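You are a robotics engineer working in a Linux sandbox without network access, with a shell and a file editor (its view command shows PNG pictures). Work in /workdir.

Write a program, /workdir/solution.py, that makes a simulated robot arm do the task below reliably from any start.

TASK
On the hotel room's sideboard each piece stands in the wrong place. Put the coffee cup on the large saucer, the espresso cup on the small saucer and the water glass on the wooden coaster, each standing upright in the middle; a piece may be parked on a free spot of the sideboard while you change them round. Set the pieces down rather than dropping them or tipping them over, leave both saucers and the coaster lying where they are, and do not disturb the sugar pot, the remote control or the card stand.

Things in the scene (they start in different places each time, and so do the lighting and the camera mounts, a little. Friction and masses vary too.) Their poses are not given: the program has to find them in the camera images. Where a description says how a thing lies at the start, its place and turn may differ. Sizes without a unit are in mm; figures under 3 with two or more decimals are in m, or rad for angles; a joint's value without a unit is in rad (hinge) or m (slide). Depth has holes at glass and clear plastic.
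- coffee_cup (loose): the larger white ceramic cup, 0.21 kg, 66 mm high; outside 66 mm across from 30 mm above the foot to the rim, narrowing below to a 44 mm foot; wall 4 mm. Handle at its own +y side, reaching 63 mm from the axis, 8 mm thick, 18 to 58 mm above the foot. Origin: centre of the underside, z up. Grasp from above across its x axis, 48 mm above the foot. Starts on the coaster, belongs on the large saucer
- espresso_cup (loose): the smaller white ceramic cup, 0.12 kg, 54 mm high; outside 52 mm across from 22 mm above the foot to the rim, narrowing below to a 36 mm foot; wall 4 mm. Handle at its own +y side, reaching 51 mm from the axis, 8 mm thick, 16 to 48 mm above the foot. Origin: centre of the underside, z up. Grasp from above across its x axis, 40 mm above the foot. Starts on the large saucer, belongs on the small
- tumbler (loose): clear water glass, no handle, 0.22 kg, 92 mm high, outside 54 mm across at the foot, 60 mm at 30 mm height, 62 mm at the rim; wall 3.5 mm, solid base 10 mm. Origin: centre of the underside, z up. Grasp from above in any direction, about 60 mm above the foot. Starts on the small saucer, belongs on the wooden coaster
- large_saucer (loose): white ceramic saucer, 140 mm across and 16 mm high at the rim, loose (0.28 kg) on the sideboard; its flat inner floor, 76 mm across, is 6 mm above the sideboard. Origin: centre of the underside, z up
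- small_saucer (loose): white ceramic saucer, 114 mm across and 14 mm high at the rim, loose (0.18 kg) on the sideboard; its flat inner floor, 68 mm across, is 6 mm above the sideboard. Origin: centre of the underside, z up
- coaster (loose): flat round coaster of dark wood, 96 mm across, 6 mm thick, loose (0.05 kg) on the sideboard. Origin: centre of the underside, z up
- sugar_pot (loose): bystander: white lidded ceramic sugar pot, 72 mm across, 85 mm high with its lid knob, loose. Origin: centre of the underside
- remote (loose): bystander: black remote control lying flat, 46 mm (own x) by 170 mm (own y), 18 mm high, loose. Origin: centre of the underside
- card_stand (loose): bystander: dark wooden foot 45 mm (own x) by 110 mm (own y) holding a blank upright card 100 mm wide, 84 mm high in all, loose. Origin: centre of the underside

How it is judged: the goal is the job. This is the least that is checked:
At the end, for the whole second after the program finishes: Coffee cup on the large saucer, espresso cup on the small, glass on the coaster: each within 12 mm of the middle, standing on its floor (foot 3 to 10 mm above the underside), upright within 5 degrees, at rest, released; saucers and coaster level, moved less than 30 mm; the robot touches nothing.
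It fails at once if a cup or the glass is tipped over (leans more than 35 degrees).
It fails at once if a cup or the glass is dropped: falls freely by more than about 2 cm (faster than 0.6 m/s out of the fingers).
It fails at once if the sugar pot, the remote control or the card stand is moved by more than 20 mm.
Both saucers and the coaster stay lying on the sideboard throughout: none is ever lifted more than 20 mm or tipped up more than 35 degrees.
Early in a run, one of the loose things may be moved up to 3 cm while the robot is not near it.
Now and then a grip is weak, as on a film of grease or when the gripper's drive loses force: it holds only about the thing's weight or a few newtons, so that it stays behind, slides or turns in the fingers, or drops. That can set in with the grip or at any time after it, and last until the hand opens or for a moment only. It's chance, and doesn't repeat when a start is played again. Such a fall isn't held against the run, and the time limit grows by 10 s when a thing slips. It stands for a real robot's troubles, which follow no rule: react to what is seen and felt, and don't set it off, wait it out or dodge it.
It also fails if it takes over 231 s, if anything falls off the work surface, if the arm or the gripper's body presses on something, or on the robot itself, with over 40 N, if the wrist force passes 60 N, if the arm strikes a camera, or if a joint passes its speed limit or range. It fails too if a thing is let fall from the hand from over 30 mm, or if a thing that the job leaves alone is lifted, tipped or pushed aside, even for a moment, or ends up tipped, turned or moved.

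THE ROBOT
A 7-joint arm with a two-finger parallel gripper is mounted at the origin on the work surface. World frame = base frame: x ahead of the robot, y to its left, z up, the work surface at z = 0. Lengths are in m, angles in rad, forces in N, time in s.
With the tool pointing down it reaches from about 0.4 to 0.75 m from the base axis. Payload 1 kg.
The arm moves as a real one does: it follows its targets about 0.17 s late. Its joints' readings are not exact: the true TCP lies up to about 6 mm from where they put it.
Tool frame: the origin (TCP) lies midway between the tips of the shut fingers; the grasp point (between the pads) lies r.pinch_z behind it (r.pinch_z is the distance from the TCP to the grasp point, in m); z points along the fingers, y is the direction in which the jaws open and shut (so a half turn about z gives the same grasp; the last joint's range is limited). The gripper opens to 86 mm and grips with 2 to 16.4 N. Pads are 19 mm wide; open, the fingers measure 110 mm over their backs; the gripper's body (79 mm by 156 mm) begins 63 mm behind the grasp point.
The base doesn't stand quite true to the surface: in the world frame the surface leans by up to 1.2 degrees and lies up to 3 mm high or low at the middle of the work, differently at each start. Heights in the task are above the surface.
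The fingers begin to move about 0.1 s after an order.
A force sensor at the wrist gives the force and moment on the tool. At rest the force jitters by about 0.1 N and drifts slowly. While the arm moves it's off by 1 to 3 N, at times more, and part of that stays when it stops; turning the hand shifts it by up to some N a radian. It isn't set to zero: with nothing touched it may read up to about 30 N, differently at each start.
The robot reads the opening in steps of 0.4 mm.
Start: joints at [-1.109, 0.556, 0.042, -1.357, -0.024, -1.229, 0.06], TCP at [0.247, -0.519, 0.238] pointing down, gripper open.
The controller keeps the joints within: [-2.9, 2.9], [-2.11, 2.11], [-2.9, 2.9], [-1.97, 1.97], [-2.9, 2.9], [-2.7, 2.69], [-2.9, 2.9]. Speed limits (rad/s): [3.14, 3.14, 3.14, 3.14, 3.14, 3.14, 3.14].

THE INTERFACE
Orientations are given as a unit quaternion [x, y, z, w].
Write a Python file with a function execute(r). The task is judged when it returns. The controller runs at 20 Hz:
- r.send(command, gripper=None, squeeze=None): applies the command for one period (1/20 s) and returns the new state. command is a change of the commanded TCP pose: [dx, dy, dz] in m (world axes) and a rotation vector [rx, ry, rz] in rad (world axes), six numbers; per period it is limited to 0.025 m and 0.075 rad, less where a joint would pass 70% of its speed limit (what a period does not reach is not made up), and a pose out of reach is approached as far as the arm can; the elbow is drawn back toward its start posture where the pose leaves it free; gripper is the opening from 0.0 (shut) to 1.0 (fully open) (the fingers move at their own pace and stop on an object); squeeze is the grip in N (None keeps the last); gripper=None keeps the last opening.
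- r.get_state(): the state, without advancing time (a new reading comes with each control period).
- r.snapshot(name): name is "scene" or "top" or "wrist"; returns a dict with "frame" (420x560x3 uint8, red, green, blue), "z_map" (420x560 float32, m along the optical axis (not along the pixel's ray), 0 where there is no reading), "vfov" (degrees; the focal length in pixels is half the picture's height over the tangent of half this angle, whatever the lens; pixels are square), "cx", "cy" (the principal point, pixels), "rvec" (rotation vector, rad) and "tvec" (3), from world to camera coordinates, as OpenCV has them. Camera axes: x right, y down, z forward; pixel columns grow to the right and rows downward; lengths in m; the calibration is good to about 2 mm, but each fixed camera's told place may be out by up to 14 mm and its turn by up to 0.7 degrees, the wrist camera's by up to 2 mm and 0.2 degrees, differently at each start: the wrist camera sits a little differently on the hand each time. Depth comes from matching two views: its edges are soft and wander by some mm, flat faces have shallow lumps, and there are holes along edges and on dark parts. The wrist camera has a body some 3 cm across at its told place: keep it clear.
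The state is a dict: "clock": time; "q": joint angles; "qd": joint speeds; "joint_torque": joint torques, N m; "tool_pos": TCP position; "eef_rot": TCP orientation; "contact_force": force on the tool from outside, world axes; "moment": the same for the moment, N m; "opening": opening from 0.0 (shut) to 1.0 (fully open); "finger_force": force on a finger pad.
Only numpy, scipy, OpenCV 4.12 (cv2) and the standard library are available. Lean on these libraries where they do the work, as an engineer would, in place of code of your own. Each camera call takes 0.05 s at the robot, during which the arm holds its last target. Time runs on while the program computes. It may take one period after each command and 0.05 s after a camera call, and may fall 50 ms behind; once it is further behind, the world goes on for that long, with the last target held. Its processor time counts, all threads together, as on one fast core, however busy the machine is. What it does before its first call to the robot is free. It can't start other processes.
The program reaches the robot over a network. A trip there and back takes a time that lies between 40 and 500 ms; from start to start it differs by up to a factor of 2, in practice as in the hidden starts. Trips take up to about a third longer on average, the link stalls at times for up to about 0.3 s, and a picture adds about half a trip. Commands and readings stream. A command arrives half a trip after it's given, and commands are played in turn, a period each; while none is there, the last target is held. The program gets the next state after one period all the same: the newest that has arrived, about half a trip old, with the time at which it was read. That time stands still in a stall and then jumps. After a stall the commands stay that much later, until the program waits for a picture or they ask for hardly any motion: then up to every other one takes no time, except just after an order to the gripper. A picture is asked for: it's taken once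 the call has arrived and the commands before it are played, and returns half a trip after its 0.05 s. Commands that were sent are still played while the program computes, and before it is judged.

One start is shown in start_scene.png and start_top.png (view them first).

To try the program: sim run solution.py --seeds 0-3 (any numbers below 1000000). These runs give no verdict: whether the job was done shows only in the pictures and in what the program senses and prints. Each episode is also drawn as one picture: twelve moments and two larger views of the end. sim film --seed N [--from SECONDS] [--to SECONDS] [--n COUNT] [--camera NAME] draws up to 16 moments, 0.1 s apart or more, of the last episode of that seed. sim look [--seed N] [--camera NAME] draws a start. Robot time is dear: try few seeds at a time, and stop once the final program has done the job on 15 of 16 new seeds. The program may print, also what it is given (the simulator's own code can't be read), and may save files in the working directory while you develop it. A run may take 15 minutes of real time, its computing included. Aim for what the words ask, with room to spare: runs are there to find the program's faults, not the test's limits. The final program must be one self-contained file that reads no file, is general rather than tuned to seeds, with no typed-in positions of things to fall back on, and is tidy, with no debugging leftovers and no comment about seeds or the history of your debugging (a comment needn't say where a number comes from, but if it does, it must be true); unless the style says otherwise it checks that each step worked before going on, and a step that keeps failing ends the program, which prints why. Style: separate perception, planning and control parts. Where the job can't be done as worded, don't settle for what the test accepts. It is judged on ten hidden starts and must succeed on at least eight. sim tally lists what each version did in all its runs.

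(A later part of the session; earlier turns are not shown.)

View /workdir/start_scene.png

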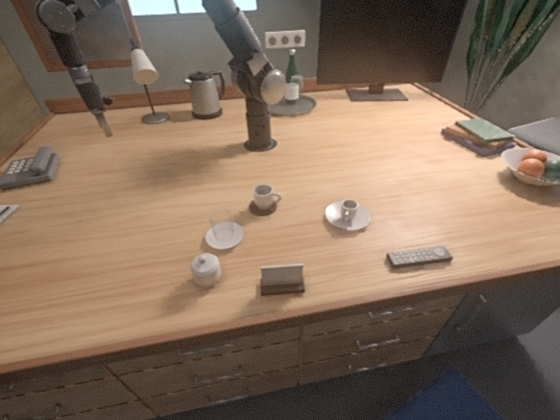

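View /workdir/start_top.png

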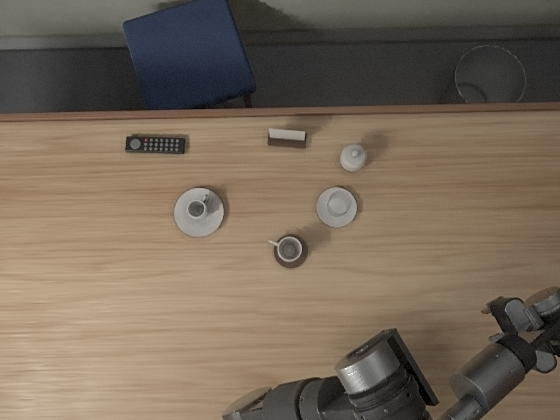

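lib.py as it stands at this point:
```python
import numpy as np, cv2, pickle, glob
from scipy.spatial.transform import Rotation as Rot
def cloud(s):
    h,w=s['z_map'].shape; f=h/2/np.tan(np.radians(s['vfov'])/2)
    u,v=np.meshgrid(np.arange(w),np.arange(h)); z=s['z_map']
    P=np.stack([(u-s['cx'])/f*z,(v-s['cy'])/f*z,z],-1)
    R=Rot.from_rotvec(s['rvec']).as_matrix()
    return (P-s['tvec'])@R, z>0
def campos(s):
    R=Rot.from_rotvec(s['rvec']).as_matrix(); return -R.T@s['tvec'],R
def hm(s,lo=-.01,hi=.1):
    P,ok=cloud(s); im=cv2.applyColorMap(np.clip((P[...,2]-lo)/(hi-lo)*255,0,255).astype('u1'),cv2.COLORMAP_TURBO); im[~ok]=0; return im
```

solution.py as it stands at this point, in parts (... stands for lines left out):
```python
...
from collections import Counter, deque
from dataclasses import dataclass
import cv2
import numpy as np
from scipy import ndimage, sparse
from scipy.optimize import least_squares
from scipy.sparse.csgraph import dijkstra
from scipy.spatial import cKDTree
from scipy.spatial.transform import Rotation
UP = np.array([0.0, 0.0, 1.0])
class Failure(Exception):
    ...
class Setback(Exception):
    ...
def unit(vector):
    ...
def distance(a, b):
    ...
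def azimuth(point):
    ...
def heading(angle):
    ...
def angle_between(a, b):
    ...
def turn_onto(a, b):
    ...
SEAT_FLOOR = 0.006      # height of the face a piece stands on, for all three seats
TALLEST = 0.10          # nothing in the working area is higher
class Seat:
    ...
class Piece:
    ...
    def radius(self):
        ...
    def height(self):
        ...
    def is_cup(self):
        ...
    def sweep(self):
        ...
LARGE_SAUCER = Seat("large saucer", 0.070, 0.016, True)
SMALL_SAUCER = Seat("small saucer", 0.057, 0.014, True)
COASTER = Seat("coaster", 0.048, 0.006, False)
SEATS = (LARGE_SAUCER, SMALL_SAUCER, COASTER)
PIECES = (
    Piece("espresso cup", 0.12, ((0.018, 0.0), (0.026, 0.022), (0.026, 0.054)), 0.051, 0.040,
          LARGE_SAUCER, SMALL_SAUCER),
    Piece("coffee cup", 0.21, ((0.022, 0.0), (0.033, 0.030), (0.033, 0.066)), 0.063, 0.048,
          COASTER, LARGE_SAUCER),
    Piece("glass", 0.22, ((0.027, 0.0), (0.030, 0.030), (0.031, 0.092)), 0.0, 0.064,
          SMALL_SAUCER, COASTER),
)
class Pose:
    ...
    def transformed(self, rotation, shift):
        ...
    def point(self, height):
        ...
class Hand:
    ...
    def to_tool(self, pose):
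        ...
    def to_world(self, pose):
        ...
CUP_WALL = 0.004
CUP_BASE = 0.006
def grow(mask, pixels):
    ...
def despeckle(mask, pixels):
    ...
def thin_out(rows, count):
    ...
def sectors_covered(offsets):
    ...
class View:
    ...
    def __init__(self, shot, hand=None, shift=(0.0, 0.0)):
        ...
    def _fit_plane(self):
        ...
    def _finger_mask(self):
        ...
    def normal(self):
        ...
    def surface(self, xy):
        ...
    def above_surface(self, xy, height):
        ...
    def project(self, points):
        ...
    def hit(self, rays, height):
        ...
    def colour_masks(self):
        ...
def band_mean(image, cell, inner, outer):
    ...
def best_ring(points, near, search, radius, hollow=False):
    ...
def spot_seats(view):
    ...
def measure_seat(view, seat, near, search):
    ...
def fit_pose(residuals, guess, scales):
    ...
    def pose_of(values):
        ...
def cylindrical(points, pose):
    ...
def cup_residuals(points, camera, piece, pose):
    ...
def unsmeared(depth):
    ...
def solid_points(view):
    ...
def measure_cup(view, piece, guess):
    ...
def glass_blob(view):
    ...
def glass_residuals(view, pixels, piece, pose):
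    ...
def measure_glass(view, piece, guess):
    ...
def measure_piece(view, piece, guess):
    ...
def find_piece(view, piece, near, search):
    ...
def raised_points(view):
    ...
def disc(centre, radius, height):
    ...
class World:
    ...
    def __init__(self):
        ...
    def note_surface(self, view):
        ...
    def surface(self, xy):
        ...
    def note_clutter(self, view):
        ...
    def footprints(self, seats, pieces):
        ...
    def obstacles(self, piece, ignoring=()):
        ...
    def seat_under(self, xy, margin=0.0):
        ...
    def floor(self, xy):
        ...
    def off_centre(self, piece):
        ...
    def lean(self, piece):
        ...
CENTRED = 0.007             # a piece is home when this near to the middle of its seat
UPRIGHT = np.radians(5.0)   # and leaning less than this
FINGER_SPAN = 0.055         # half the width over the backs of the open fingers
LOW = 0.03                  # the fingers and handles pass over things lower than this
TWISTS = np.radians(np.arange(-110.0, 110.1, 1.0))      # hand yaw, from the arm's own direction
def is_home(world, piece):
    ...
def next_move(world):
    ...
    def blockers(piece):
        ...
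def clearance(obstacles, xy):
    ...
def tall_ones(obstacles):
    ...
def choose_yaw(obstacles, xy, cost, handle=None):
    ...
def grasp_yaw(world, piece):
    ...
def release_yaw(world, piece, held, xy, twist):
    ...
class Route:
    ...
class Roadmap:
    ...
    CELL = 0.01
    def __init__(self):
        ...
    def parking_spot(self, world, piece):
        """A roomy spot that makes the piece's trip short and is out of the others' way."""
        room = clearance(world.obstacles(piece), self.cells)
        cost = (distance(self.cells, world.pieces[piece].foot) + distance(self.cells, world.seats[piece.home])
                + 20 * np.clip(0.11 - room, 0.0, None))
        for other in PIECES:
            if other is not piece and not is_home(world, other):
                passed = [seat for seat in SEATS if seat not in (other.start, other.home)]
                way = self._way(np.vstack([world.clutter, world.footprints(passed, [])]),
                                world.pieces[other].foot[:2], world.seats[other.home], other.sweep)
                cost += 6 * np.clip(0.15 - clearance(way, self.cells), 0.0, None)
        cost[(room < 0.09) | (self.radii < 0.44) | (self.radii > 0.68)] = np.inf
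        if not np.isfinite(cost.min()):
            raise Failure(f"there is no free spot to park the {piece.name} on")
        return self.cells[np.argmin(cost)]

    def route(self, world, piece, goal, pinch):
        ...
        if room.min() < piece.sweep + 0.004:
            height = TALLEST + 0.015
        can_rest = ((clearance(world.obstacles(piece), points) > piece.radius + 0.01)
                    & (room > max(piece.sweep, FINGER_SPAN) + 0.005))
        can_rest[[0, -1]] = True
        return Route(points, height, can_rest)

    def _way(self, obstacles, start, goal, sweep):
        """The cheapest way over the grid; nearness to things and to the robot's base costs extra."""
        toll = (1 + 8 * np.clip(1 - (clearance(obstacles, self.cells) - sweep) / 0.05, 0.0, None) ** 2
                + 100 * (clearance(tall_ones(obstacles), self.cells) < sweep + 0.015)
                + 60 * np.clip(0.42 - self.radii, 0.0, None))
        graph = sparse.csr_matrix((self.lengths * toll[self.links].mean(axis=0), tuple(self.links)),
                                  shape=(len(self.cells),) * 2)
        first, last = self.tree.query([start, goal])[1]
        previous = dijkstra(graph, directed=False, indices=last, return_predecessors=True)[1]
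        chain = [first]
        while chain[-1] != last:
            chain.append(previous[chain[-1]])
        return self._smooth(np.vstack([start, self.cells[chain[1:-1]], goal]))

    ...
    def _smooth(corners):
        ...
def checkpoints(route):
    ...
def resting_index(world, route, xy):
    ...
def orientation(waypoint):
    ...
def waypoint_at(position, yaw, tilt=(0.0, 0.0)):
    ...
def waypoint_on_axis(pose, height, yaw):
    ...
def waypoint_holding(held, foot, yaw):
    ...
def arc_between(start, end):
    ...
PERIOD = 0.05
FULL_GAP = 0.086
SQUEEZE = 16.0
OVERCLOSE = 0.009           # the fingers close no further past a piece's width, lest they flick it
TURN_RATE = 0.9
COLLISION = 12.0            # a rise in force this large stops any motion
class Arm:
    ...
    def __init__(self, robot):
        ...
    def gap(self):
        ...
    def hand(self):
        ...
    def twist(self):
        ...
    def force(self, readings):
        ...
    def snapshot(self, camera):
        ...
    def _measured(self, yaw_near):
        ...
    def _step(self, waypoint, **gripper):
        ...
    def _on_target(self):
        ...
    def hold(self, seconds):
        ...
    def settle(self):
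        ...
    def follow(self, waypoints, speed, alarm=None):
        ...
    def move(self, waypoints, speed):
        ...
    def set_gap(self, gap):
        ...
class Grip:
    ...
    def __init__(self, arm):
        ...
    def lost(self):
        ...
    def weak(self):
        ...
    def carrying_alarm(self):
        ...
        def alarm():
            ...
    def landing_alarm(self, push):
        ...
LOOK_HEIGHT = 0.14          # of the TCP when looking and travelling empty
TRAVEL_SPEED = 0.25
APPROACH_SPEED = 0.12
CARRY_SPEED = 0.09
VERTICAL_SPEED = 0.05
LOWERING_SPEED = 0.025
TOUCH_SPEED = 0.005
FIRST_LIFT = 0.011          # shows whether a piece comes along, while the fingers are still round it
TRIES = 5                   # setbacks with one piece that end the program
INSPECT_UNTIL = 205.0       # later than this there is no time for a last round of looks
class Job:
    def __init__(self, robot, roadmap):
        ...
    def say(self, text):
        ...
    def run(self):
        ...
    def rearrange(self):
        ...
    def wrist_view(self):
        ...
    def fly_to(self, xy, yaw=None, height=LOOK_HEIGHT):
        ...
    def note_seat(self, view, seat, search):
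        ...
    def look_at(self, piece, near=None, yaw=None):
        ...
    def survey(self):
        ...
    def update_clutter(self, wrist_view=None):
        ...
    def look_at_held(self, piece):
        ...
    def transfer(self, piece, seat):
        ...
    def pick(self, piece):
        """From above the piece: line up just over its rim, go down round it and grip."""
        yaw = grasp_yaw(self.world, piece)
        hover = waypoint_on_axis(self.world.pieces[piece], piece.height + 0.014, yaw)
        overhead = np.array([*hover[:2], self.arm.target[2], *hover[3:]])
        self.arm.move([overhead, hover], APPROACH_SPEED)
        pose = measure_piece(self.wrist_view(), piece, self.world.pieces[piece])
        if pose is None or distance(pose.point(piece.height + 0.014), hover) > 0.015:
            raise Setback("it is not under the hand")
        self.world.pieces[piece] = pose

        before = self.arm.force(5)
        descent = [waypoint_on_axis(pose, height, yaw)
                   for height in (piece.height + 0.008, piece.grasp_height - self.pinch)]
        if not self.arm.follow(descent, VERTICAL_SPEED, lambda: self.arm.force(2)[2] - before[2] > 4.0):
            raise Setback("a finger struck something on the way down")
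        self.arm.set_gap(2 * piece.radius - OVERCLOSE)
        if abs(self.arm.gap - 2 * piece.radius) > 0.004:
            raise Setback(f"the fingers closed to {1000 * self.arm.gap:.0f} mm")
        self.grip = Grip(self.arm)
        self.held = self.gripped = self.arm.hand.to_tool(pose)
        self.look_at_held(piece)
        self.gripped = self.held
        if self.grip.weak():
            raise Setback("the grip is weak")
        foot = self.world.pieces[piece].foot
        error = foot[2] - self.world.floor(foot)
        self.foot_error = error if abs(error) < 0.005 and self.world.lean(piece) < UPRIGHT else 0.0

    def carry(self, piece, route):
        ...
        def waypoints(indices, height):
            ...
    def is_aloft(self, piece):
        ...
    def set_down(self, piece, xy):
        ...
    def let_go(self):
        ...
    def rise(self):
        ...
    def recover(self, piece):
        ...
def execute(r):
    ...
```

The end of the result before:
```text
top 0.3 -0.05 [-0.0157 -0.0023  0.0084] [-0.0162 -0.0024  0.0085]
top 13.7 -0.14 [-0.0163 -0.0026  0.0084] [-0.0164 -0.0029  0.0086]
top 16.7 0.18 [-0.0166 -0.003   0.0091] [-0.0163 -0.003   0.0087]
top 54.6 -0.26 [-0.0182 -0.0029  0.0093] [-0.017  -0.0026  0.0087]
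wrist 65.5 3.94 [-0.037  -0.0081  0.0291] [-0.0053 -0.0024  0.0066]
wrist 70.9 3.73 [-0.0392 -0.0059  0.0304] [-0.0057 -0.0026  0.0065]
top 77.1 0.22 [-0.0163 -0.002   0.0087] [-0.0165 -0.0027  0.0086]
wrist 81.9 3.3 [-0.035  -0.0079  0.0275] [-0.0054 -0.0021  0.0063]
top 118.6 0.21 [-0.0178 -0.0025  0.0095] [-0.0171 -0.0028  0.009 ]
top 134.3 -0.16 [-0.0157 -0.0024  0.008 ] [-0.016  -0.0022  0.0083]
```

```bash
cd /workdir; mkdir -p keep; mv data/run_1799220572* keep/; rm -f data/run_*; cat solution.py suffix.py > dev.py; sim run dev.py --seeds 5-8 > A.txt; grep -vE "held.*ok True|drawn" A.txt | cut -c1-150
```

```text
seed 5: ran (162.0 s, 1.88 s of it while the program computed)
  peaks (forces smoothed over 0.04 s; joint_speed as a share of its limit): {'wrist_N': 6.06, 'joint_speed': 0.21}
  printed:
    [  6.3 s]    saw coffee cup [ 469.6 -299.5] h 5.8 lean 0.7 coaster [ 470.7 -298.1]
    [ 12.2 s]    saw glass [557.5 132.3] h 3.9 lean 1.1 small saucer [554.9 132.5]
    [ 15.4 s]    saw espresso cup [556.  307.1] h 5.7 lean 1.6 large saucer [555.5 306.7]
    [ 18.2 s]    saw espresso cup [556.2 306. ] h 5.7 lean 1.1 large saucer [555.6 305.9]
    [ 18.8 s] espresso cup to a free spot
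    [ 23.9 s]    held [-0.2 -0.4 28.1] ax [-0.4 -0.2] h 6.2 ok False F [  2.2 -14.5  -2.4] gap 50.9 ff 4.2
    [ 23.9 s] espresso cup: the grip is weak
    [ 28.3 s]    saw espresso cup [556.  306.3] h 5.7 lean 1.2 large saucer [555.8 306. ]
    [ 29.9 s]    saw espresso cup [556.2 306.1] h 5.8 lean 1.2 large saucer [555.8 305.8]
    [ 30.5 s] espresso cup to a free spot
              route n 39 height 0.034 tall clearance 0.145 rmin 0.587
    [ 50.8 s]    saw espresso cup [411.7 420.4] h -0.4 lean 1.6 None None
    [ 56.0 s]    saw coffee cup [ 469.1 -296.5] h 5.6 lean 0.9 coaster [ 470.2 -296.2]
    [ 56.5 s] coffee cup to the large saucer
              route n 146 height 0.036 tall clearance 0.125 rmin 0.412
    [ 85.6 s]    saw coffee cup [554.3 307.3] h 5.7 lean 1.2 large saucer [553.1 306.7]
    [ 91.6 s]    saw glass [557.5 132.2] h 4.2 lean 1.0 small saucer [555.2 132. ]
    [ 92.1 s] glass to the coaster
              route n 91 height 0.045 tall clearance 0.112 rmin 0.478
    [117.9 s]    saw glass [ 471.4 -298.4] h 4.1 lean 0.8 coaster [ 470.8 -298.2]
    [124.9 s]    saw espresso cup [411.2 419.9] h -0.3 lean 0.9 None None
    [125.5 s] espresso cup to the small saucer
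              route n 81 height 0.034 tall clearance 0.112 rmin 0.461
    [149.8 s]    saw espresso cup [555.8 131.6] h 5.8 lean 1.2 small saucer [555.5 132. ]
    [150.3 s]    saw espresso cup [556.  131.6] h 5.7 lean 1.2 small saucer [555.7 131.8]
    [154.3 s]    saw coffee cup [557.7 306.7] h 5.7 lean 1.2 large saucer [555.6 306.2]
    [160.4 s]    saw glass [ 471.3 -298.4] h 4.1 lean 0.9 coaster [ 470.8 -297.9]
    [160.4 s] the espresso cup stands 0.4 mm from the middle of the small saucer, leaning 1.2 degrees
    [160.4 s] the coffee cup stands 2.2 mm from the middle of the large saucer, leaning 1.2 degrees
    [160.4 s] the glass stands 0.7 mm from the middle of the coaster, leaning 0.9 degrees
    [160.4 s] done
    data/run_1799220740.97.pk
seed 6: ran (144.78 s, 1.64 s of it while the program computed)
  peaks (forces smoothed over 0.04 s; joint_speed as a share of its limit): {'wrist_N': 6.12, 'joint_speed': 0.3}
  printed:
    [  7.1 s]    saw coffee cup [ 649.1 -197.8] h 5.4 lean 0.6 coaster [ 646.  -197.6]
    [ 10.4 s]    saw glass [444.2 -72.2] h 0.9 lean 0.5 small saucer [443.9 -73. ]
    [ 15.1 s]    saw espresso cup [476.6 175.2] h 5.5 lean 1.2 large saucer [475.3 172.6]
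    [ 18.2 s]    saw espresso cup [476.8 175.3] h 5.3 lean 0.6 large saucer [475.  172.8]
    [ 18.8 s] espresso cup to a free spot
              route n 39 height 0.034 tall clearance 0.219 rmin 0.453
    [ 39.7 s]    saw espresso cup [340.3 300.9] h -0.7 lean 0.8 None None
    [ 46.6 s]    saw coffee cup [ 648.3 -199.5] h 5.6 lean 0.8 coaster [ 646.1 -197.3]
    [ 47.2 s] coffee cup to the large saucer
              route n 87 height 0.036 tall clearance 0.115 rmin 0.505
    [ 72.3 s]    saw coffee cup [475.5 173.5] h 5.4 lean 0.6 large saucer [475.4 172.8]
    [ 75.3 s]    saw glass [444.2 -72.1] h 1.4 lean 0.6 small saucer [443.8 -73.3]
    [ 75.9 s] glass to the coaster
              route n 50 height 0.045 tall clearance 0.136 rmin 0.449
    [ 99.1 s]    saw glass [ 647.6 -197.8] h 1.4 lean 0.7 coaster [ 646.2 -197.3]
    [106.0 s]    saw espresso cup [340.3 300.9] h -0.7 lean 0.4 None None
    [106.6 s] espresso cup to the small saucer
              route n 151 height 0.034 tall clearance 0.100 rmin 0.450
    [134.6 s]    saw espresso cup [444.4 -73.2] h 5.3 lean 0.6 small saucer [446.3 -72.9]
    [135.3 s]    saw espresso cup [444.5 -73.3] h 5.2 lean 0.8 small saucer [444.3 -72.8]
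    [138.1 s]    saw coffee cup [474.9 175.1] h 5.7 lean 0.7 large saucer [475.3 172.7]
    [143.2 s]    saw glass [ 647.5 -197.8] h 1.5 lean 0.7 coaster [ 646.4 -197.3]
    [143.2 s] the espresso cup stands 0.5 mm from the middle of the small saucer, leaning 0.8 degrees
    [143.2 s] the coffee cup stands 2.5 mm from the middle of the large saucer, leaning 0.7 degrees
    [143.2 s] the glass stands 1.3 mm from the middle of the coaster, leaning 0.7 degrees
    [143.2 s] done
    data/run_1799220734.95.pk
seed 7: ran (152.45 s, 1.72 s of it while the program computed)
  peaks (forces smoothed over 0.04 s; joint_speed as a share of its limit): {'wrist_N': 6.39, 'joint_speed': 0.3}
  printed:
    [  6.9 s]    saw glass [ 396.1 -266.3] h 4.3 lean 0.9 small saucer [ 396.3 -265.6]
    [ 12.6 s]    saw coffee cup [454.3  46.9] h 5.9 lean 1.2 coaster [456.1  47.9]
    [ 15.9 s]    saw espresso cup [666.2 240.4] h 5.6 lean 2.2 large saucer [663.9 240.5]
    [ 22.5 s]    saw espresso cup [663.4 238.6] h 5.8 lean 1.2 large saucer [663.  238.2]
    [ 23.1 s] espresso cup to a free spot
              route n 56 height 0.034 tall clearance 0.123 rmin 0.610
    [ 46.0 s]    saw espresso cup [611.3 -19.6] h -0.3 lean 1.8 None None
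    [ 52.8 s]    saw coffee cup [455.4  45.2] h 6.0 lean 1.2 coaster [457.   46.7]
    [ 53.4 s] coffee cup to the large saucer
              route n 58 height 0.036 tall clearance 0.123 rmin 0.459
    [ 79.4 s]    saw coffee cup [666.3 238.2] h 5.7 lean 1.4 large saucer [665.3 240. ]
    [ 83.8 s]    saw glass [ 396.  -266.5] h 4.2 lean 0.8 small saucer [ 396.5 -265.7]
    [ 84.5 s] glass to the coaster
              route n 67 height 0.045 tall clearance 0.125 rmin 0.459
    [111.0 s]    saw glass [457.3  48.1] h 3.9 lean 1.2 coaster [456.1  47.9]
    [116.7 s]    saw espresso cup [611.  -19.6] h -0.4 lean 1.7 None None
    [117.3 s] espresso cup to the small saucer
              route n 68 height 0.034 tall clearance 0.127 rmin 0.477
    [142.3 s]    saw espresso cup [ 395.1 -266.5] h 5.9 lean 1.1 small saucer [ 395.  -265.7]
    [143.0 s]    saw espresso cup [ 395.8 -266.1] h 5.7 lean 2.1 small saucer [ 395.3 -265.9]
    [146.4 s]    saw glass [457.4  47.8] h 4.2 lean 1.1 coaster [456.2  47.6]
    [150.8 s]    saw coffee cup [664.8 238.9] h 5.8 lean 0.9 large saucer [664.2 240.1]
    [150.8 s] the espresso cup stands 0.6 mm from the middle of the small saucer, leaning 2.1 degrees
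    [150.8 s] the coffee cup stands 1.4 mm from the middle of the large saucer, leaning 0.9 degrees
    [150.8 s] the glass stands 1.2 mm from the middle of the coaster, leaning 1.1 degrees
    [150.8 s] done
    data/run_1799220736.00.pk
seed 8: ran (140.27 s, 1.73 s of it while the program computed)
  peaks (forces smoothed over 0.04 s; joint_speed as a share of its limit): {'wrist_N': 6.02, 'joint_speed': 0.21}
  printed:
    [  5.1 s]    saw coffee cup [ 574.9 -351.1] h 6.1 lean 0.5 coaster [ 572.5 -351.7]
    [ 11.1 s]    saw espresso cup [454.3  78.4] h 6.0 lean 0.6 large saucer [453.6  78.4]
    [ 14.5 s]    saw glass [479.8 290.6] h 4.2 lean 0.1 small saucer [480.6 291.4]
    [ 17.3 s]    saw espresso cup [454.2  78.4] h 5.9 lean 0.5 large saucer [453.2  78.1]
    [ 17.7 s] espresso cup to a free spot
              route n 59 height 0.034 tall clearance 0.115 rmin 0.415
    [ 37.5 s]    saw espresso cup [310.6 321. ] h -0.2 lean 0.3 None None
    [ 44.9 s]    saw coffee cup [ 574.9 -352.3] h 6.1 lean 0.2 coaster [ 573.5 -352.7]
    [ 45.3 s] coffee cup to the large saucer
              route n 93 height 0.036 tall clearance 0.170 rmin 0.460
    [ 69.8 s]    saw coffee cup [453.8  78.1] h 6.2 lean 0.2 large saucer [455.1  77.6]
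    [ 75.8 s]    saw glass [479.7 290.6] h 4.1 lean 0.1 small saucer [480.6 291.5]
    [ 76.2 s] glass to the coaster
              route n 143 height 0.045 tall clearance 0.123 rmin 0.560
    [102.5 s]    saw glass [ 573.4 -352.7] h 4.2 lean 0.4 coaster [ 572.6 -351.7]
    [109.5 s]    saw espresso cup [310.7 320.8] h -0.3 lean 0.1 None None
    [109.9 s] espresso cup to the small saucer
              route n 37 height 0.034 tall clearance 0.182 rmin 0.446
    [129.9 s]    saw espresso cup [481.2 291.7] h 5.9 lean 0.2 small saucer [480.7 291.9]
    [130.3 s]    saw espresso cup [481.3 291.4] h 5.9 lean 0.5 small saucer [480.8 291.8]
    [132.7 s]    saw coffee cup [452.4  78.8] h 6.1 lean 0.3 large saucer [453.5  78. ]
    [138.7 s]    saw glass [ 573.3 -352.8] h 4.3 lean 0.5 coaster [ 572.4 -351.7]
    [138.7 s] the espresso cup stands 0.7 mm from the middle of the small saucer, leaning 0.5 degrees
    [138.7 s] the coffee cup stands 1.4 mm from the middle of the large saucer, leaning 0.3 degrees
    [138.7 s] the glass stands 1.4 mm from the middle of the coaster, leaning 0.5 degrees
    [138.7 s] done
    data/run_1799220732.23.pk
4 run
```

```bash
cd /workdir; grep -A70 "^seed 6:" A.txt | grep held | sed -n 13,18p; python3 - <<'E'
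from lib import *
import subprocess
ims=[];rs=[]
for f in sorted(glob.glob('data/run_*.pk')):
    sh=[x for g in sorted(glob.glob(f+'.*')) for x in pickle.load(open(g,'rb')) if x[0]=='top']
    a=sh[0][1]['frame'].mean(2); row=[]
    for k in (1,3,-1):
        b=sh[k][1]['frame'].mean(2); row.append(np.dstack([a,b,b]).astype('u1')[90:320,60:500])
    ims.append(np.hstack(row))
    subprocess.run(['python3','routes.py',f]); im=cv2.imread('b.png'); rs.append(cv2.resize(np.hstack([im[:350],im[350:,:600]]),None,fx=.7,fy=.7,interpolation=cv2.INTER_AREA))
cv2.imwrite('a.png',np.vstack(ims)); cv2.imwrite('b.png',np.vstack(rs))
E
```

View /workdir/a.png

View /workdir/b.png

```text
    [ 82.8 s]    held [-0.7 -0.2 52. ] ax [0.7 0. ] h 13.5 ok True F [-7.  16.1 -0.3] gap 61.4 ff 16.0
    [ 84.8 s]    held [-0.6 -0.1 52. ] ax [0.6 0. ] h 45.4 ok True F [-7.  15.9  0.2] gap 61.4 ff 16.0
    [ 87.8 s]    held [-0.8 -0.3 51.8] ax [0.7 0. ] h 44.9 ok True F [-7.1 16.1 -0. ] gap 61.4 ff 16.0
    [ 90.4 s]    held [-0.8 -0.2 51.9] ax [0.6 0. ] h 44.8 ok True F [-7.1 16.2  0.1] gap 61.4 ff 16.0
    [ 94.7 s]    held [-0.7 -0.  52. ] ax [ 0.7 -0. ] h 2.8 ok True F [-7.3 16.3  2.1] gap 61.4 ff 16.0
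    [111.8 s]    held [ 0.  -1.  28.7] ax [0.2 0.7] h -0.3 ok True F [-7.2 15.5  3.4] gap 50.9 ff 15.9
```

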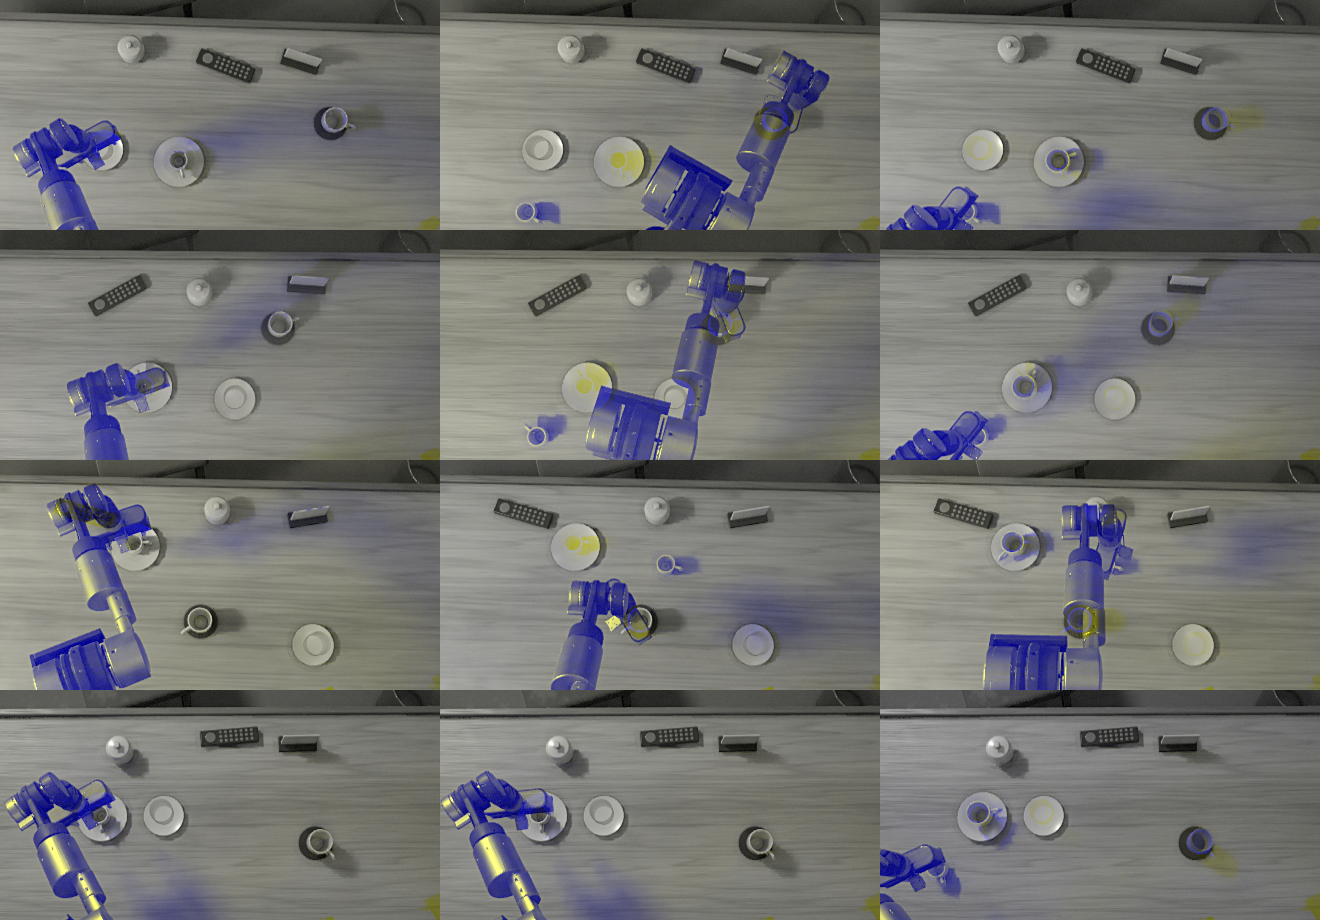

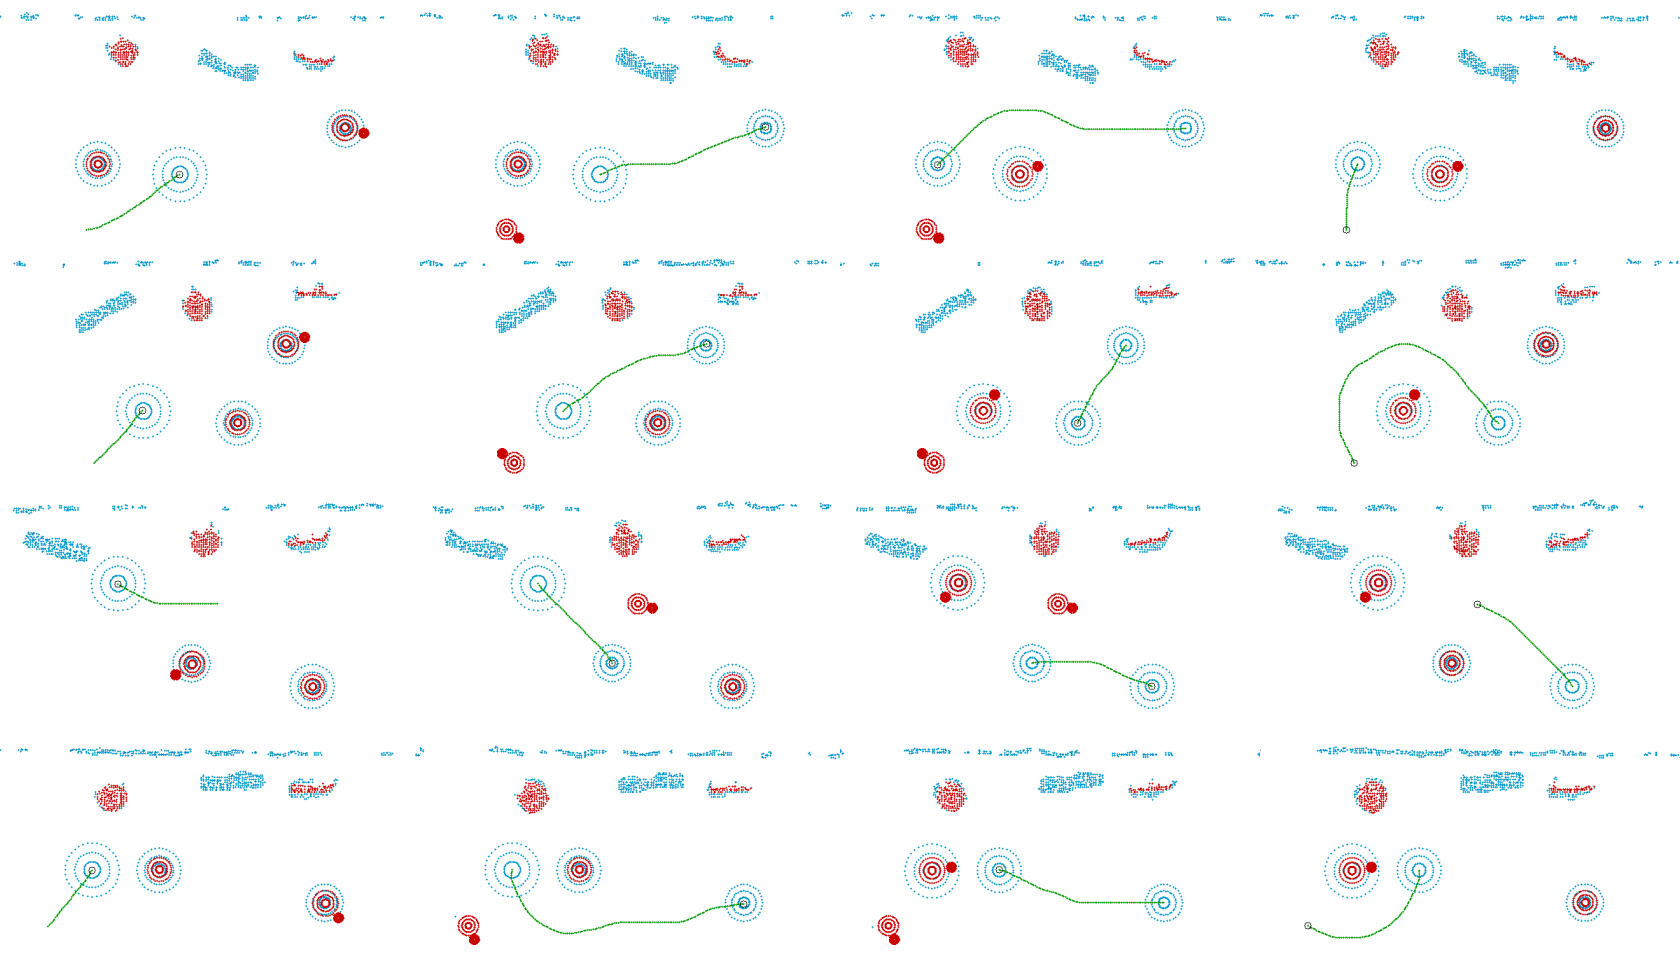

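```bash
cd /workdir; python3 - <<'E'
s=open('solution.py').read()
def rep(a,b):
    global s
    assert s.count(a)==1,a
    s=s.replace(a,b)
a=s.index("        room = clearance(world.obstacles(piece), self.cells)"); b=s.index("        cost[(room < 0.09)")
s=s[:a]+'''        def fixtures(*but):
            return np.vstack([world.clutter, world.footprints([s for s in SEATS if s not in but], [])])

        room = clearance(world.obstacles(piece), self.cells)
        cost = 20 * np.clip(0.11 - room, 0.0, None)
        for end in (world.pieces[piece].foot[:2], world.seats[piece.home]):
            cost += self._search(fixtures(world.seat_under(end)), end, piece.sweep)[0]
        for other in PIECES:
            if other is not piece and not is_home(world, other):
                way = self._way(fixtures(other.start, other.home), world.pieces[other].foot[:2],
                                world.seats[other.home], other.sweep)
                cost += 10 * np.clip(0.15 - clearance(way, self.cells), 0.0, None)
'''+s[b:]
rep('''    def _way(self, obstacles, start, goal, sweep):
        """The cheapest way over the grid; nearness to things and to the robot's base costs extra."""
''','''    def _search(self, obstacles, goal, sweep):
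        """Every cell's cost and next cell towards goal; nearness to things and to the base costs extra."""
''')
rep('''        first, last = self.tree.query([start, goal])[1]
        previous = dijkstra(graph, directed=False, indices=last, return_predecessors=True)[1]
        chain = [first]
        while chain[-1] != last:
            chain.append(previous[chain[-1]])
''','''        return dijkstra(graph, directed=False, indices=self.tree.query(goal)[1], return_predecessors=True)

    def _way(self, obstacles, start, goal, sweep):
        following = self._search(obstacles, goal, sweep)[1]
        chain = [self.tree.query(start)[1]]
        while following[chain[-1]] >= 0:
            chain.append(following[chain[-1]])
''')
rep("abs(error) < 0.005 and","abs(error) < 0.008 and")
open('solution.py','w').write(s)
E
cat > offs.py <<'E'
_sd=Job.set_down; SEEN=set()
def sd(self,piece,xy):
    if piece.name in OFFS and self.world.seat_under(xy) is piece.home and piece.name not in SEEN:
        SEEN.add(piece.name); xy=xy+OFFS[piece.name]; self.say('   >>> OFFSET')
    return _sd(self,piece,xy)
Job.set_down=sd
E
rm -f data/run_*
(cat solution.py suffix.py faults.py offs.py; echo "PLAN={}; OFFS={'coffee cup':np.array([.028,.025]),'glass':np.array([-.015,.025])}") > devA.py
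(cat solution.py suffix.py faults.py offs.py; echo "PLAN={0:('mid','open',2)}; OFFS={'espresso cup':np.array([0,.032])}") > devB.py
sim run devA.py --seeds 9 > A.txt & sim run devB.py --seeds 10 > B.txt; wait; cat A.txt B.txt | cut -c1-130
```

```text
seed 9: ran (190.73 s, 2.39 s of it while the program computed)
  peaks (forces smoothed over 0.04 s; joint_speed as a share of its limit): {'wrist_N': 6.03, 'joint_speed': 0.28}
  printed:
    [  5.9 s]    saw glass [ 584.4 -288.9] h 4.2 lean 0.8 small saucer [ 583.3 -291.5]
    [  9.5 s]    saw coffee cup [ 542.4 -103. ] h 6.1 lean 1.1 coaster [ 542.6 -100.9]
    [ 14.7 s]    saw espresso cup [534.4 311.5] h 5.9 lean 0.4 large saucer [532.8 312. ]
    [ 18.0 s]    saw espresso cup [533.8 311.6] h 6.0 lean 0.6 large saucer [533. 312.]
    [ 18.5 s] espresso cup to a free spot
    [ 23.4 s]    held [ 0.3 -0.1 28. ] ax [ 0.2 -0.1] h 6.3 ok False F [-6.4 -3.6 -8.8] gap 50.9 ff 10.1
    [ 23.4 s] espresso cup: the grip is weak
    [ 27.7 s]    saw espresso cup [534.1 311.8] h 5.9 lean 0.4 large saucer [533.1 311.9]
    [ 29.3 s]    saw espresso cup [534.  311.7] h 6.0 lean 0.5 large saucer [532.9 311.9]
    [ 29.8 s] espresso cup to a free spot
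    [ 34.8 s]    held [-0.5 -0.4 28.4] ax [0.4 0.1] h 6.3 ok True F [-6.8 -3.8 -9.1] gap 50.9 ff 16.0
              route n 113 height 0.034 tall clearance 0.106 rmin 0.413
    [ 36.4 s]    held [-0.3 -0.4 28.8] ax [-0.1  0.2] h 16.8 ok True F [ -7.   -3.4 -10.5] gap 50.9 ff 16.0
    [ 37.9 s]    held [-0.6 -0.3 28.5] ax [ 0.6 -0. ] h 34.3 ok True F [ -6.8  -3.7 -10.3] gap 50.9 ff 16.0
    [ 45.4 s]    held [-0.3 -0.3 28.4] ax [ 0.2 -0.2] h 32.3 ok True F [ -6.1  -3.8 -10.4] gap 50.9 ff 16.0
    [ 49.1 s]    held [-0.5 -0.3 27.8] ax [0.3 0.1] h 0.4 ok True F [-6.4 -3.3 -7.3] gap 50.9 ff 16.0
    [ 53.6 s]    saw espresso cup [ 390.4 -211.3] h -0.0 lean 1.5 None None
    [ 56.8 s]    saw coffee cup [ 542.4 -102.1] h 6.1 lean 0.5 coaster [ 542.7 -100.3]
    [ 57.3 s] coffee cup to the large saucer
    [ 62.1 s]    held [-0.5 -0.2 36.5] ax [ 0.3 -0. ] h 6.3 ok True F [-6.9 -4.  -8.9] gap 64.6 ff 16.0
              route n 85 height 0.036 tall clearance 0.153 rmin 0.530
    [ 63.7 s]    held [-1.4  0.2 36.5] ax [ 0.6 -0. ] h 17.0 ok True F [ -7.   -3.7 -11.1] gap 64.6 ff 16.0
    [ 65.3 s]    held [-0.6 -0.2 36.6] ax [ 0.4 -0.1] h 35.4 ok True F [ -6.7  -4.1 -11. ] gap 64.6 ff 16.0
    [ 70.3 s]    held [-0.7 -0.1 36.5] ax [ 0.5 -0.1] h 35.2 ok True F [ -7.1  -3.8 -11.2] gap 64.6 ff 16.0
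    [ 73.0 s]    held [ 0.4 -1.3 36.6] ax [0.5 0.2] h 35.4 ok True F [ -7.3  -3.9 -11.3] gap 64.6 ff 16.0
    [ 73.0 s]    >>> OFFSET
    [ 77.3 s]    held [ 1.9  0.  35.2] ax [-3.  -0.1] h 10.7 ok True F [-7.6 -4.3 -6.9] gap 64.6 ff 16.0
    [ 81.6 s]    saw coffee cup [560.  336.3] h 9.7 lean 9.3 large saucer [533.6 310.8]
    [ 81.6 s] coffee cup: it does not stand where it should
    [ 82.2 s]    saw coffee cup [559.8 336.3] h 9.7 lean 9.4 large saucer [533.9 310.8]
    [ 84.0 s]    saw coffee cup [559.9 336.3] h 9.6 lean 9.1 large saucer [533.5 311.1]
    [ 84.5 s] coffee cup to the large saucer
    [ 89.5 s]    held [ 0.3 -0.1 36.1] ax [ 0.1 -0.1] h 9.8 ok True F [-7.2 -3.9 -8.8] gap 64.6 ff 16.0
              route n 9 height 0.036 tall clearance 0.166 rmin 0.618
    [ 91.3 s]    held [ 0.1  0.4 36.2] ax [ 0.1 -0.3] h 20.6 ok True F [ -7.2  -4.  -11.3] gap 64.6 ff 16.0
    [ 92.8 s]    held [ 0.5 -0.1 36.4] ax [ 0.1 -0.1] h 35.5 ok True F [ -7.2  -3.8 -11.4] gap 64.6 ff 16.0
    [ 94.6 s]    held [ 1.1 -0.3 36.2] ax [-0.3 -0.1] h 35.7 ok True F [ -7.1  -3.5 -11.4] gap 64.6 ff 16.0
    [ 98.3 s]    held [ 0.4 -0.2 36.1] ax [ 0.1 -0.1] h 6.4 ok True F [-8.2 -4.  -6. ] gap 64.6 ff 16.0
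    [102.6 s]    saw coffee cup [534.8 309.6] h 6.0 lean 0.6 large saucer [534.2 310.6]
    [109.3 s]    saw glass [ 584.5 -288.9] h 4.3 lean 0.8 small saucer [ 583.6 -291.4]
    [109.7 s] glass to the coaster
    [114.6 s]    held [-0.3  0.9 51.4] ax [ 0.5 -0.8] h 5.1 ok True F [-6.4 -3.6 -8.8] gap 60.6 ff 16.0
              route n 42 height 0.045 tall clearance 0.103 rmin 0.552
    [116.2 s]    held [-0.5  0.9 51.5] ax [ 0.5 -0.8] h 15.8 ok True F [ -6.8  -3.9 -11.4] gap 60.6 ff 16.0
    [118.0 s]    held [-0.4  0.9 51.5] ax [ 0.5 -0.8] h 45.5 ok True F [ -6.6  -4.  -12.1] gap 60.6 ff 16.0
    [120.5 s]    held [-0.1  1.1 51.4] ax [ 0.5 -0.8] h 45.6 ok True F [ -6.5  -4.3 -11.7] gap 60.6 ff 16.0
    [123.0 s]    held [-0.1  1.1 51.4] ax [ 0.5 -0.8] h 46.0 ok True F [ -6.8  -4.  -11.9] gap 60.6 ff 16.0
    [123.0 s]    >>> OFFSET
    [128.2 s]    held [-0.6  0.8 51.3] ax [ 0.7 -0.7] h 5.1 ok True F [-7.  -3.5 -8. ] gap 60.6 ff 15.9
    [132.4 s]    saw glass [528.4 -75.2] h 4.0 lean 0.7 coaster [ 542.8 -100.4]
    [132.4 s] glass: it does not stand where it should
    [133.0 s]    saw glass [528.4 -75.2] h 4.0 lean 0.6 coaster [ 543.  -100.3]
    [135.5 s]    saw espresso cup [ 390.6 -209.8] h -0.2 lean 0.8 None None
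    [136.0 s] espresso cup to the small saucer
    [141.0 s]    held [-0.3 -0.1 28.4] ax [ 0.1 -0.5] h 0.2 ok True F [-6.6 -3.9 -8.9] gap 50.9 ff 16.0
              route n 44 height 0.034 tall clearance 0.152 rmin 0.443
    [142.6 s]    held [-0.6  0.1 28.5] ax [ 0.3 -0.5] h 11.1 ok True F [ -6.5  -3.8 -10.7] gap 50.9 ff 16.0
    [144.3 s]    held [-0.7  0.2 28.5] ax [ 0.6 -0.7] h 34.0 ok True F [ -7.   -3.7 -10.6] gap 50.9 ff 16.0
    [147.3 s]    held [-0.1  0.2 29. ] ax [ 0.4 -0.8] h 32.6 ok True F [ -6.9  -3.7 -10.5] gap 50.9 ff 16.0
    [149.8 s]    held [-0.7  0.1 28.4] ax [ 0.4 -0.5] h 34.0 ok True F [ -6.4  -3.8 -10.6] gap 50.9 ff 16.0
    [153.6 s]    held [-0.5  0.4 28.3] ax [ 0.5 -0.8] h 6.4 ok True F [-6.8 -3.5 -8.6] gap 50.9 ff 15.9
    [158.0 s]    saw espresso cup [ 583.8 -291.7] h 6.1 lean 0.8 small saucer [ 584.1 -291.2]
    [160.6 s]    saw glass [528.4 -75.3] h 4.0 lean 0.7 coaster [ 542.9 -100.3]
    [161.1 s] glass to the coaster
    [166.0 s]    held [-0.1  0.7 51.5] ax [ 0.6 -0.5] h 5.0 ok True F [-6.4 -3.8 -8.9] gap 59.9 ff 15.9
              route n 7 height 0.045 tall clearance 0.170 rmin 0.533
    [167.5 s]    held [-0.1  0.6 51.5] ax [ 0.5 -0.5] h 16.0 ok True F [ -6.7  -3.6 -11.9] gap 59.9 ff 15.9
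    [169.3 s]    held [-0.2  0.7 51.6] ax [ 0.6 -0.5] h 45.4 ok True F [ -6.9  -4.  -12. ] gap 59.9 ff 15.9
    [171.0 s]    held [-0.3  0.7 51.4] ax [ 0.6 -0.5] h 45.8 ok True F [ -6.9  -3.9 -11.7] gap 59.9 ff 15.9
    [175.1 s]    held [-0.2  0.7 51.4] ax [ 0.7 -0.5] h 5.1 ok True F [-7.  -3.5 -8.9] gap 59.9 ff 15.9
    [179.4 s]    saw glass [ 543.8 -100.9] h 4.0 lean 0.6 coaster [ 542.8 -100.6]
    [179.9 s]    saw glass [ 543.8 -100.9] h 3.9 lean 0.6 coaster [ 542.9 -100.7]
    [182.9 s]    saw espresso cup [ 583.7 -292.2] h 5.9 lean 1.3 small saucer [ 584.  -291.4]
    [189.1 s]    saw coffee cup [535.2 309.5] h 6.2 lean 0.5 large saucer [534.4 310.6]
    [189.1 s] the espresso cup stands 0.8 mm from the middle of the small saucer, leaning 1.3 degrees
    [189.1 s] the coffee cup stands 1.4 mm from the middle of the large saucer, leaning 0.5 degrees
    [189.1 s] the glass stands 1.0 mm from the middle of the coaster, leaning 0.6 degrees
    [189.1 s] done
    data/run_1799220885.74.pk
seed 9 drawn, picture: /workdir/pics/film_20_9.png
1 run
seed 10: ran (174.24 s, 2.0 s of it while the program computed)
  peaks (forces smoothed over 0.04 s; joint_speed as a share of its limit): {'wrist_N': 14.34, 'joint_speed': 0.37}
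  printed:
    [  5.0 s]    saw glass [ 437.7 -390.4] h 3.1 lean 0.6 small saucer [ 439.1 -390.2]
    [ 10.2 s]    saw coffee cup [616. -61.] h 5.8 lean 0.3 coaster [613.7 -62.4]
    [ 15.2 s]    saw espresso cup [593.7 322.8] h 5.5 lean 1.2 large saucer [593.4 323.3]
    [ 21.6 s]    saw espresso cup [596.9 321.4] h 5.5 lean 0.8 large saucer [597.  323.4]
    [ 22.1 s] espresso cup to a free spot
    [ 27.4 s]    held [-0.8 -2.2 28.1] ax [1. 0.] h 6.0 ok True F [ 3.8 20.8 12.4] gap 50.9 ff 16.0
              route n 85 height 0.034 tall clearance 0.128 rmin 0.444
    [ 29.2 s]    held [-0.8 -2.1 28.3] ax [ 0.8 -0.2] h 16.9 ok True F [ 3.9 20.9 10.3] gap 50.9 ff 16.0
    [ 30.9 s]    held [-0.6 -2.3 28.2] ax [0.7 0.1] h 34.1 ok True F [ 4.3 20.5 10.6] gap 50.9 ff 16.0
    [ 32.3 s]    >>> FAULT ('mid', 'open', 2)
    [ 34.2 s] espresso cup: it has slipped out of the fingers
    [ 38.4 s]    saw espresso cup [550.4 222.6] h -0.4 lean 1.2 None None
    [ 41.3 s]    saw coffee cup [618.2 -61.7] h 5.7 lean 0.3 coaster [615.4 -62.1]
    [ 41.8 s] coffee cup to the large saucer
    [ 46.8 s]    held [-0.6 -2.1 36.4] ax [ 0.7 -0.1] h 6.3 ok True F [ 3.9 20.3 12.5] gap 64.6 ff 16.0
              route n 132 height 0.036 tall clearance 0.086 rmin 0.457
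    [ 48.5 s]    held [-0.5 -1.9 36.8] ax [ 0.7 -0. ] h 16.9 ok True F [ 3.6 20.6  9.9] gap 64.6 ff 16.0
    [ 50.2 s]    held [-0.7 -2.2 36.6] ax [ 0.7 -0.1] h 35.7 ok True F [ 4.1 20.4  9.8] gap 64.6 ff 16.0
    [ 57.4 s]    held [-0.6 -2.1 36.5] ax [ 0.5 -0.1] h 35.1 ok True F [ 3.8 20.5 10.1] gap 64.6 ff 16.0
    [ 60.5 s]    held [-0.9 -2.7 36.8] ax [ 0.5 -0.2] h 35.2 ok True F [ 4.2 20.3  9.7] gap 64.6 ff 16.0
    [ 64.3 s]    held [-0.6 -2.2 36.4] ax [ 0.5 -0.1] h 6.4 ok True F [ 4.3 20.9 10.2] gap 64.6 ff 16.0
    [ 68.7 s]    saw coffee cup [595.1 323.8] h 5.8 lean 0.9 large saucer [595.4 324.1]
    [ 73.5 s]    saw glass [ 437.6 -390.3] h 2.9 lean 0.6 small saucer [ 439.1 -390.1]
    [ 74.1 s] glass to the coaster
    [ 79.2 s]    held [-0.9 -1.9 51.8] ax [ 0.9 -0.1] h 4.4 ok True F [ 3.9 20.8 12.4] gap 61.7 ff 16.0
              route n 76 height 0.045 tall clearance 0.121 rmin 0.577
    [ 81.0 s]    held [-1.  -1.4 51.9] ax [ 0.9 -0.1] h 15.3 ok True F [ 4.  20.8  9.6] gap 61.7 ff 16.0
    [ 83.0 s]    held [-0.9 -1.8 51.9] ax [ 0.9 -0.1] h 45.5 ok True F [ 4.  20.8  9.7] gap 61.7 ff 16.0
    [ 87.6 s]    held [-0.7 -1.7 51.9] ax [ 0.8 -0.1] h 45.3 ok True F [ 4.1 20.1  9.8] gap 61.7 ff 16.0
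    [ 90.2 s]    held [-0.7 -1.9 51.9] ax [ 0.8 -0.1] h 45.6 ok True F [ 4.  20.3  9.7] gap 61.7 ff 16.0
    [ 94.4 s]    held [-1.  -2.  51.8] ax [ 1.  -0.1] h 4.5 ok True F [ 3.7 20.5 13.1] gap 61.7 ff 15.9
    [ 98.8 s]    saw glass [614.1 -61.7] h 2.9 lean 0.6 coaster [613.7 -62.1]
    [104.3 s]    saw espresso cup [550.6 222.3] h -0.5 lean 0.7 None None
    [104.8 s] espresso cup to the small saucer
    [110.0 s]    held [-0.6 -2.5 28.4] ax [0.6 0.1] h 0.0 ok True F [ 4.3 20.4 13.3] gap 50.9 ff 16.0
              route n 130 height 0.034 tall clearance 0.076 rmin 0.447
    [111.8 s]    held [-0.9 -2.  28.5] ax [ 0.8 -0.5] h 10.9 ok True F [ 4.1 20.7 10.5] gap 50.9 ff 16.0
    [113.6 s]    held [-0.8 -2.  28.5] ax [ 0.9 -0.1] h 34.1 ok True F [ 4.1 20.8 10.7] gap 50.9 ff 16.0
    [123.0 s]    held [-0.6 -2.1 28.4] ax [ 0.6 -0.3] h 33.9 ok True F [ 4.3 21.2 10.8] gap 50.9 ff 16.0
    [125.8 s]    held [-0.8 -1.8 29.6] ax [ 0.7 -0.3] h 32.5 ok True F [ 4.2 21.1 11. ] gap 50.9 ff 16.0
    [125.8 s]    >>> OFFSET
    [131.8 s]    held [-0.9 -2.  28.1] ax [ 1.  -0.4] h 8.9 ok True F [ 3.2 23.3 25.4] gap 50.9 ff 16.0
    [136.3 s]    saw espresso cup [ 435.7 -358.1] h 9.7 lean 13.0 small saucer [ 441.4 -392.5]
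    [136.3 s] espresso cup: it does not stand where it should
    [137.0 s]    saw espresso cup [ 435.8 -358.1] h 9.5 lean 13.1 small saucer [ 441.3 -392.4]
    [141.0 s]    saw espresso cup [ 436.3 -356.3] h 9.8 lean 13.3 small saucer [ 441.9 -390.9]
    [141.6 s] espresso cup to the small saucer
    [147.0 s]    held [ 0.3 -1.9 28.4] ax [-0.4 -0.7] h 9.6 ok True F [ 4.2 20.6 12.5] gap 50.9 ff 16.0
              route n 8 height 0.034 tall clearance 0.313 rmin 0.564
    [148.9 s]    held [ 0.2 -1.7 28.6] ax [-0.1 -0.6] h 20.0 ok True F [ 4.1 21.1 11.2] gap 50.9 ff 16.0
    [150.5 s]    held [ 0.2 -1.6 28.5] ax [-0.2 -0.9] h 34.0 ok True F [ 4.1 20.8 10.9] gap 50.9 ff 16.0
    [152.3 s]    held [ 0.1 -2.  28.3] ax [-0.1 -0.3] h 34.3 ok True F [ 4.3 21.1 11.1] gap 50.9 ff 16.0
    [156.2 s]    held [ 0.2 -2.  28.4] ax [-0.3 -0.5] h 6.0 ok True F [ 3.6 21.1 13.5] gap 50.9 ff 16.0
    [160.7 s]    saw espresso cup [ 443. -388.] h 5.7 lean 0.2 small saucer [ 441.8 -388.4]
    [161.2 s]    saw espresso cup [ 442.9 -387.8] h 5.6 lean 0.3 small saucer [ 441.8 -388.4]
    [167.3 s]    saw glass [614.  -61.6] h 2.9 lean 0.6 coaster [613.6 -62.1]
    [172.5 s]    saw coffee cup [592.9 324.1] h 5.8 lean 1.1 large saucer [593.9 323.4]
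    [172.5 s] the espresso cup stands 1.2 mm from the middle of the small saucer, leaning 0.3 degrees
    [172.5 s] the coffee cup stands 1.2 mm from the middle of the large saucer, leaning 1.1 degrees
    [172.5 s] the glass stands 0.7 mm from the middle of the coaster, leaning 0.6 degrees
    [172.5 s] done
    data/run_1799220871.76.pk
seed 10 drawn, picture: /workdir/pics/film_21_10.png
1 run
```

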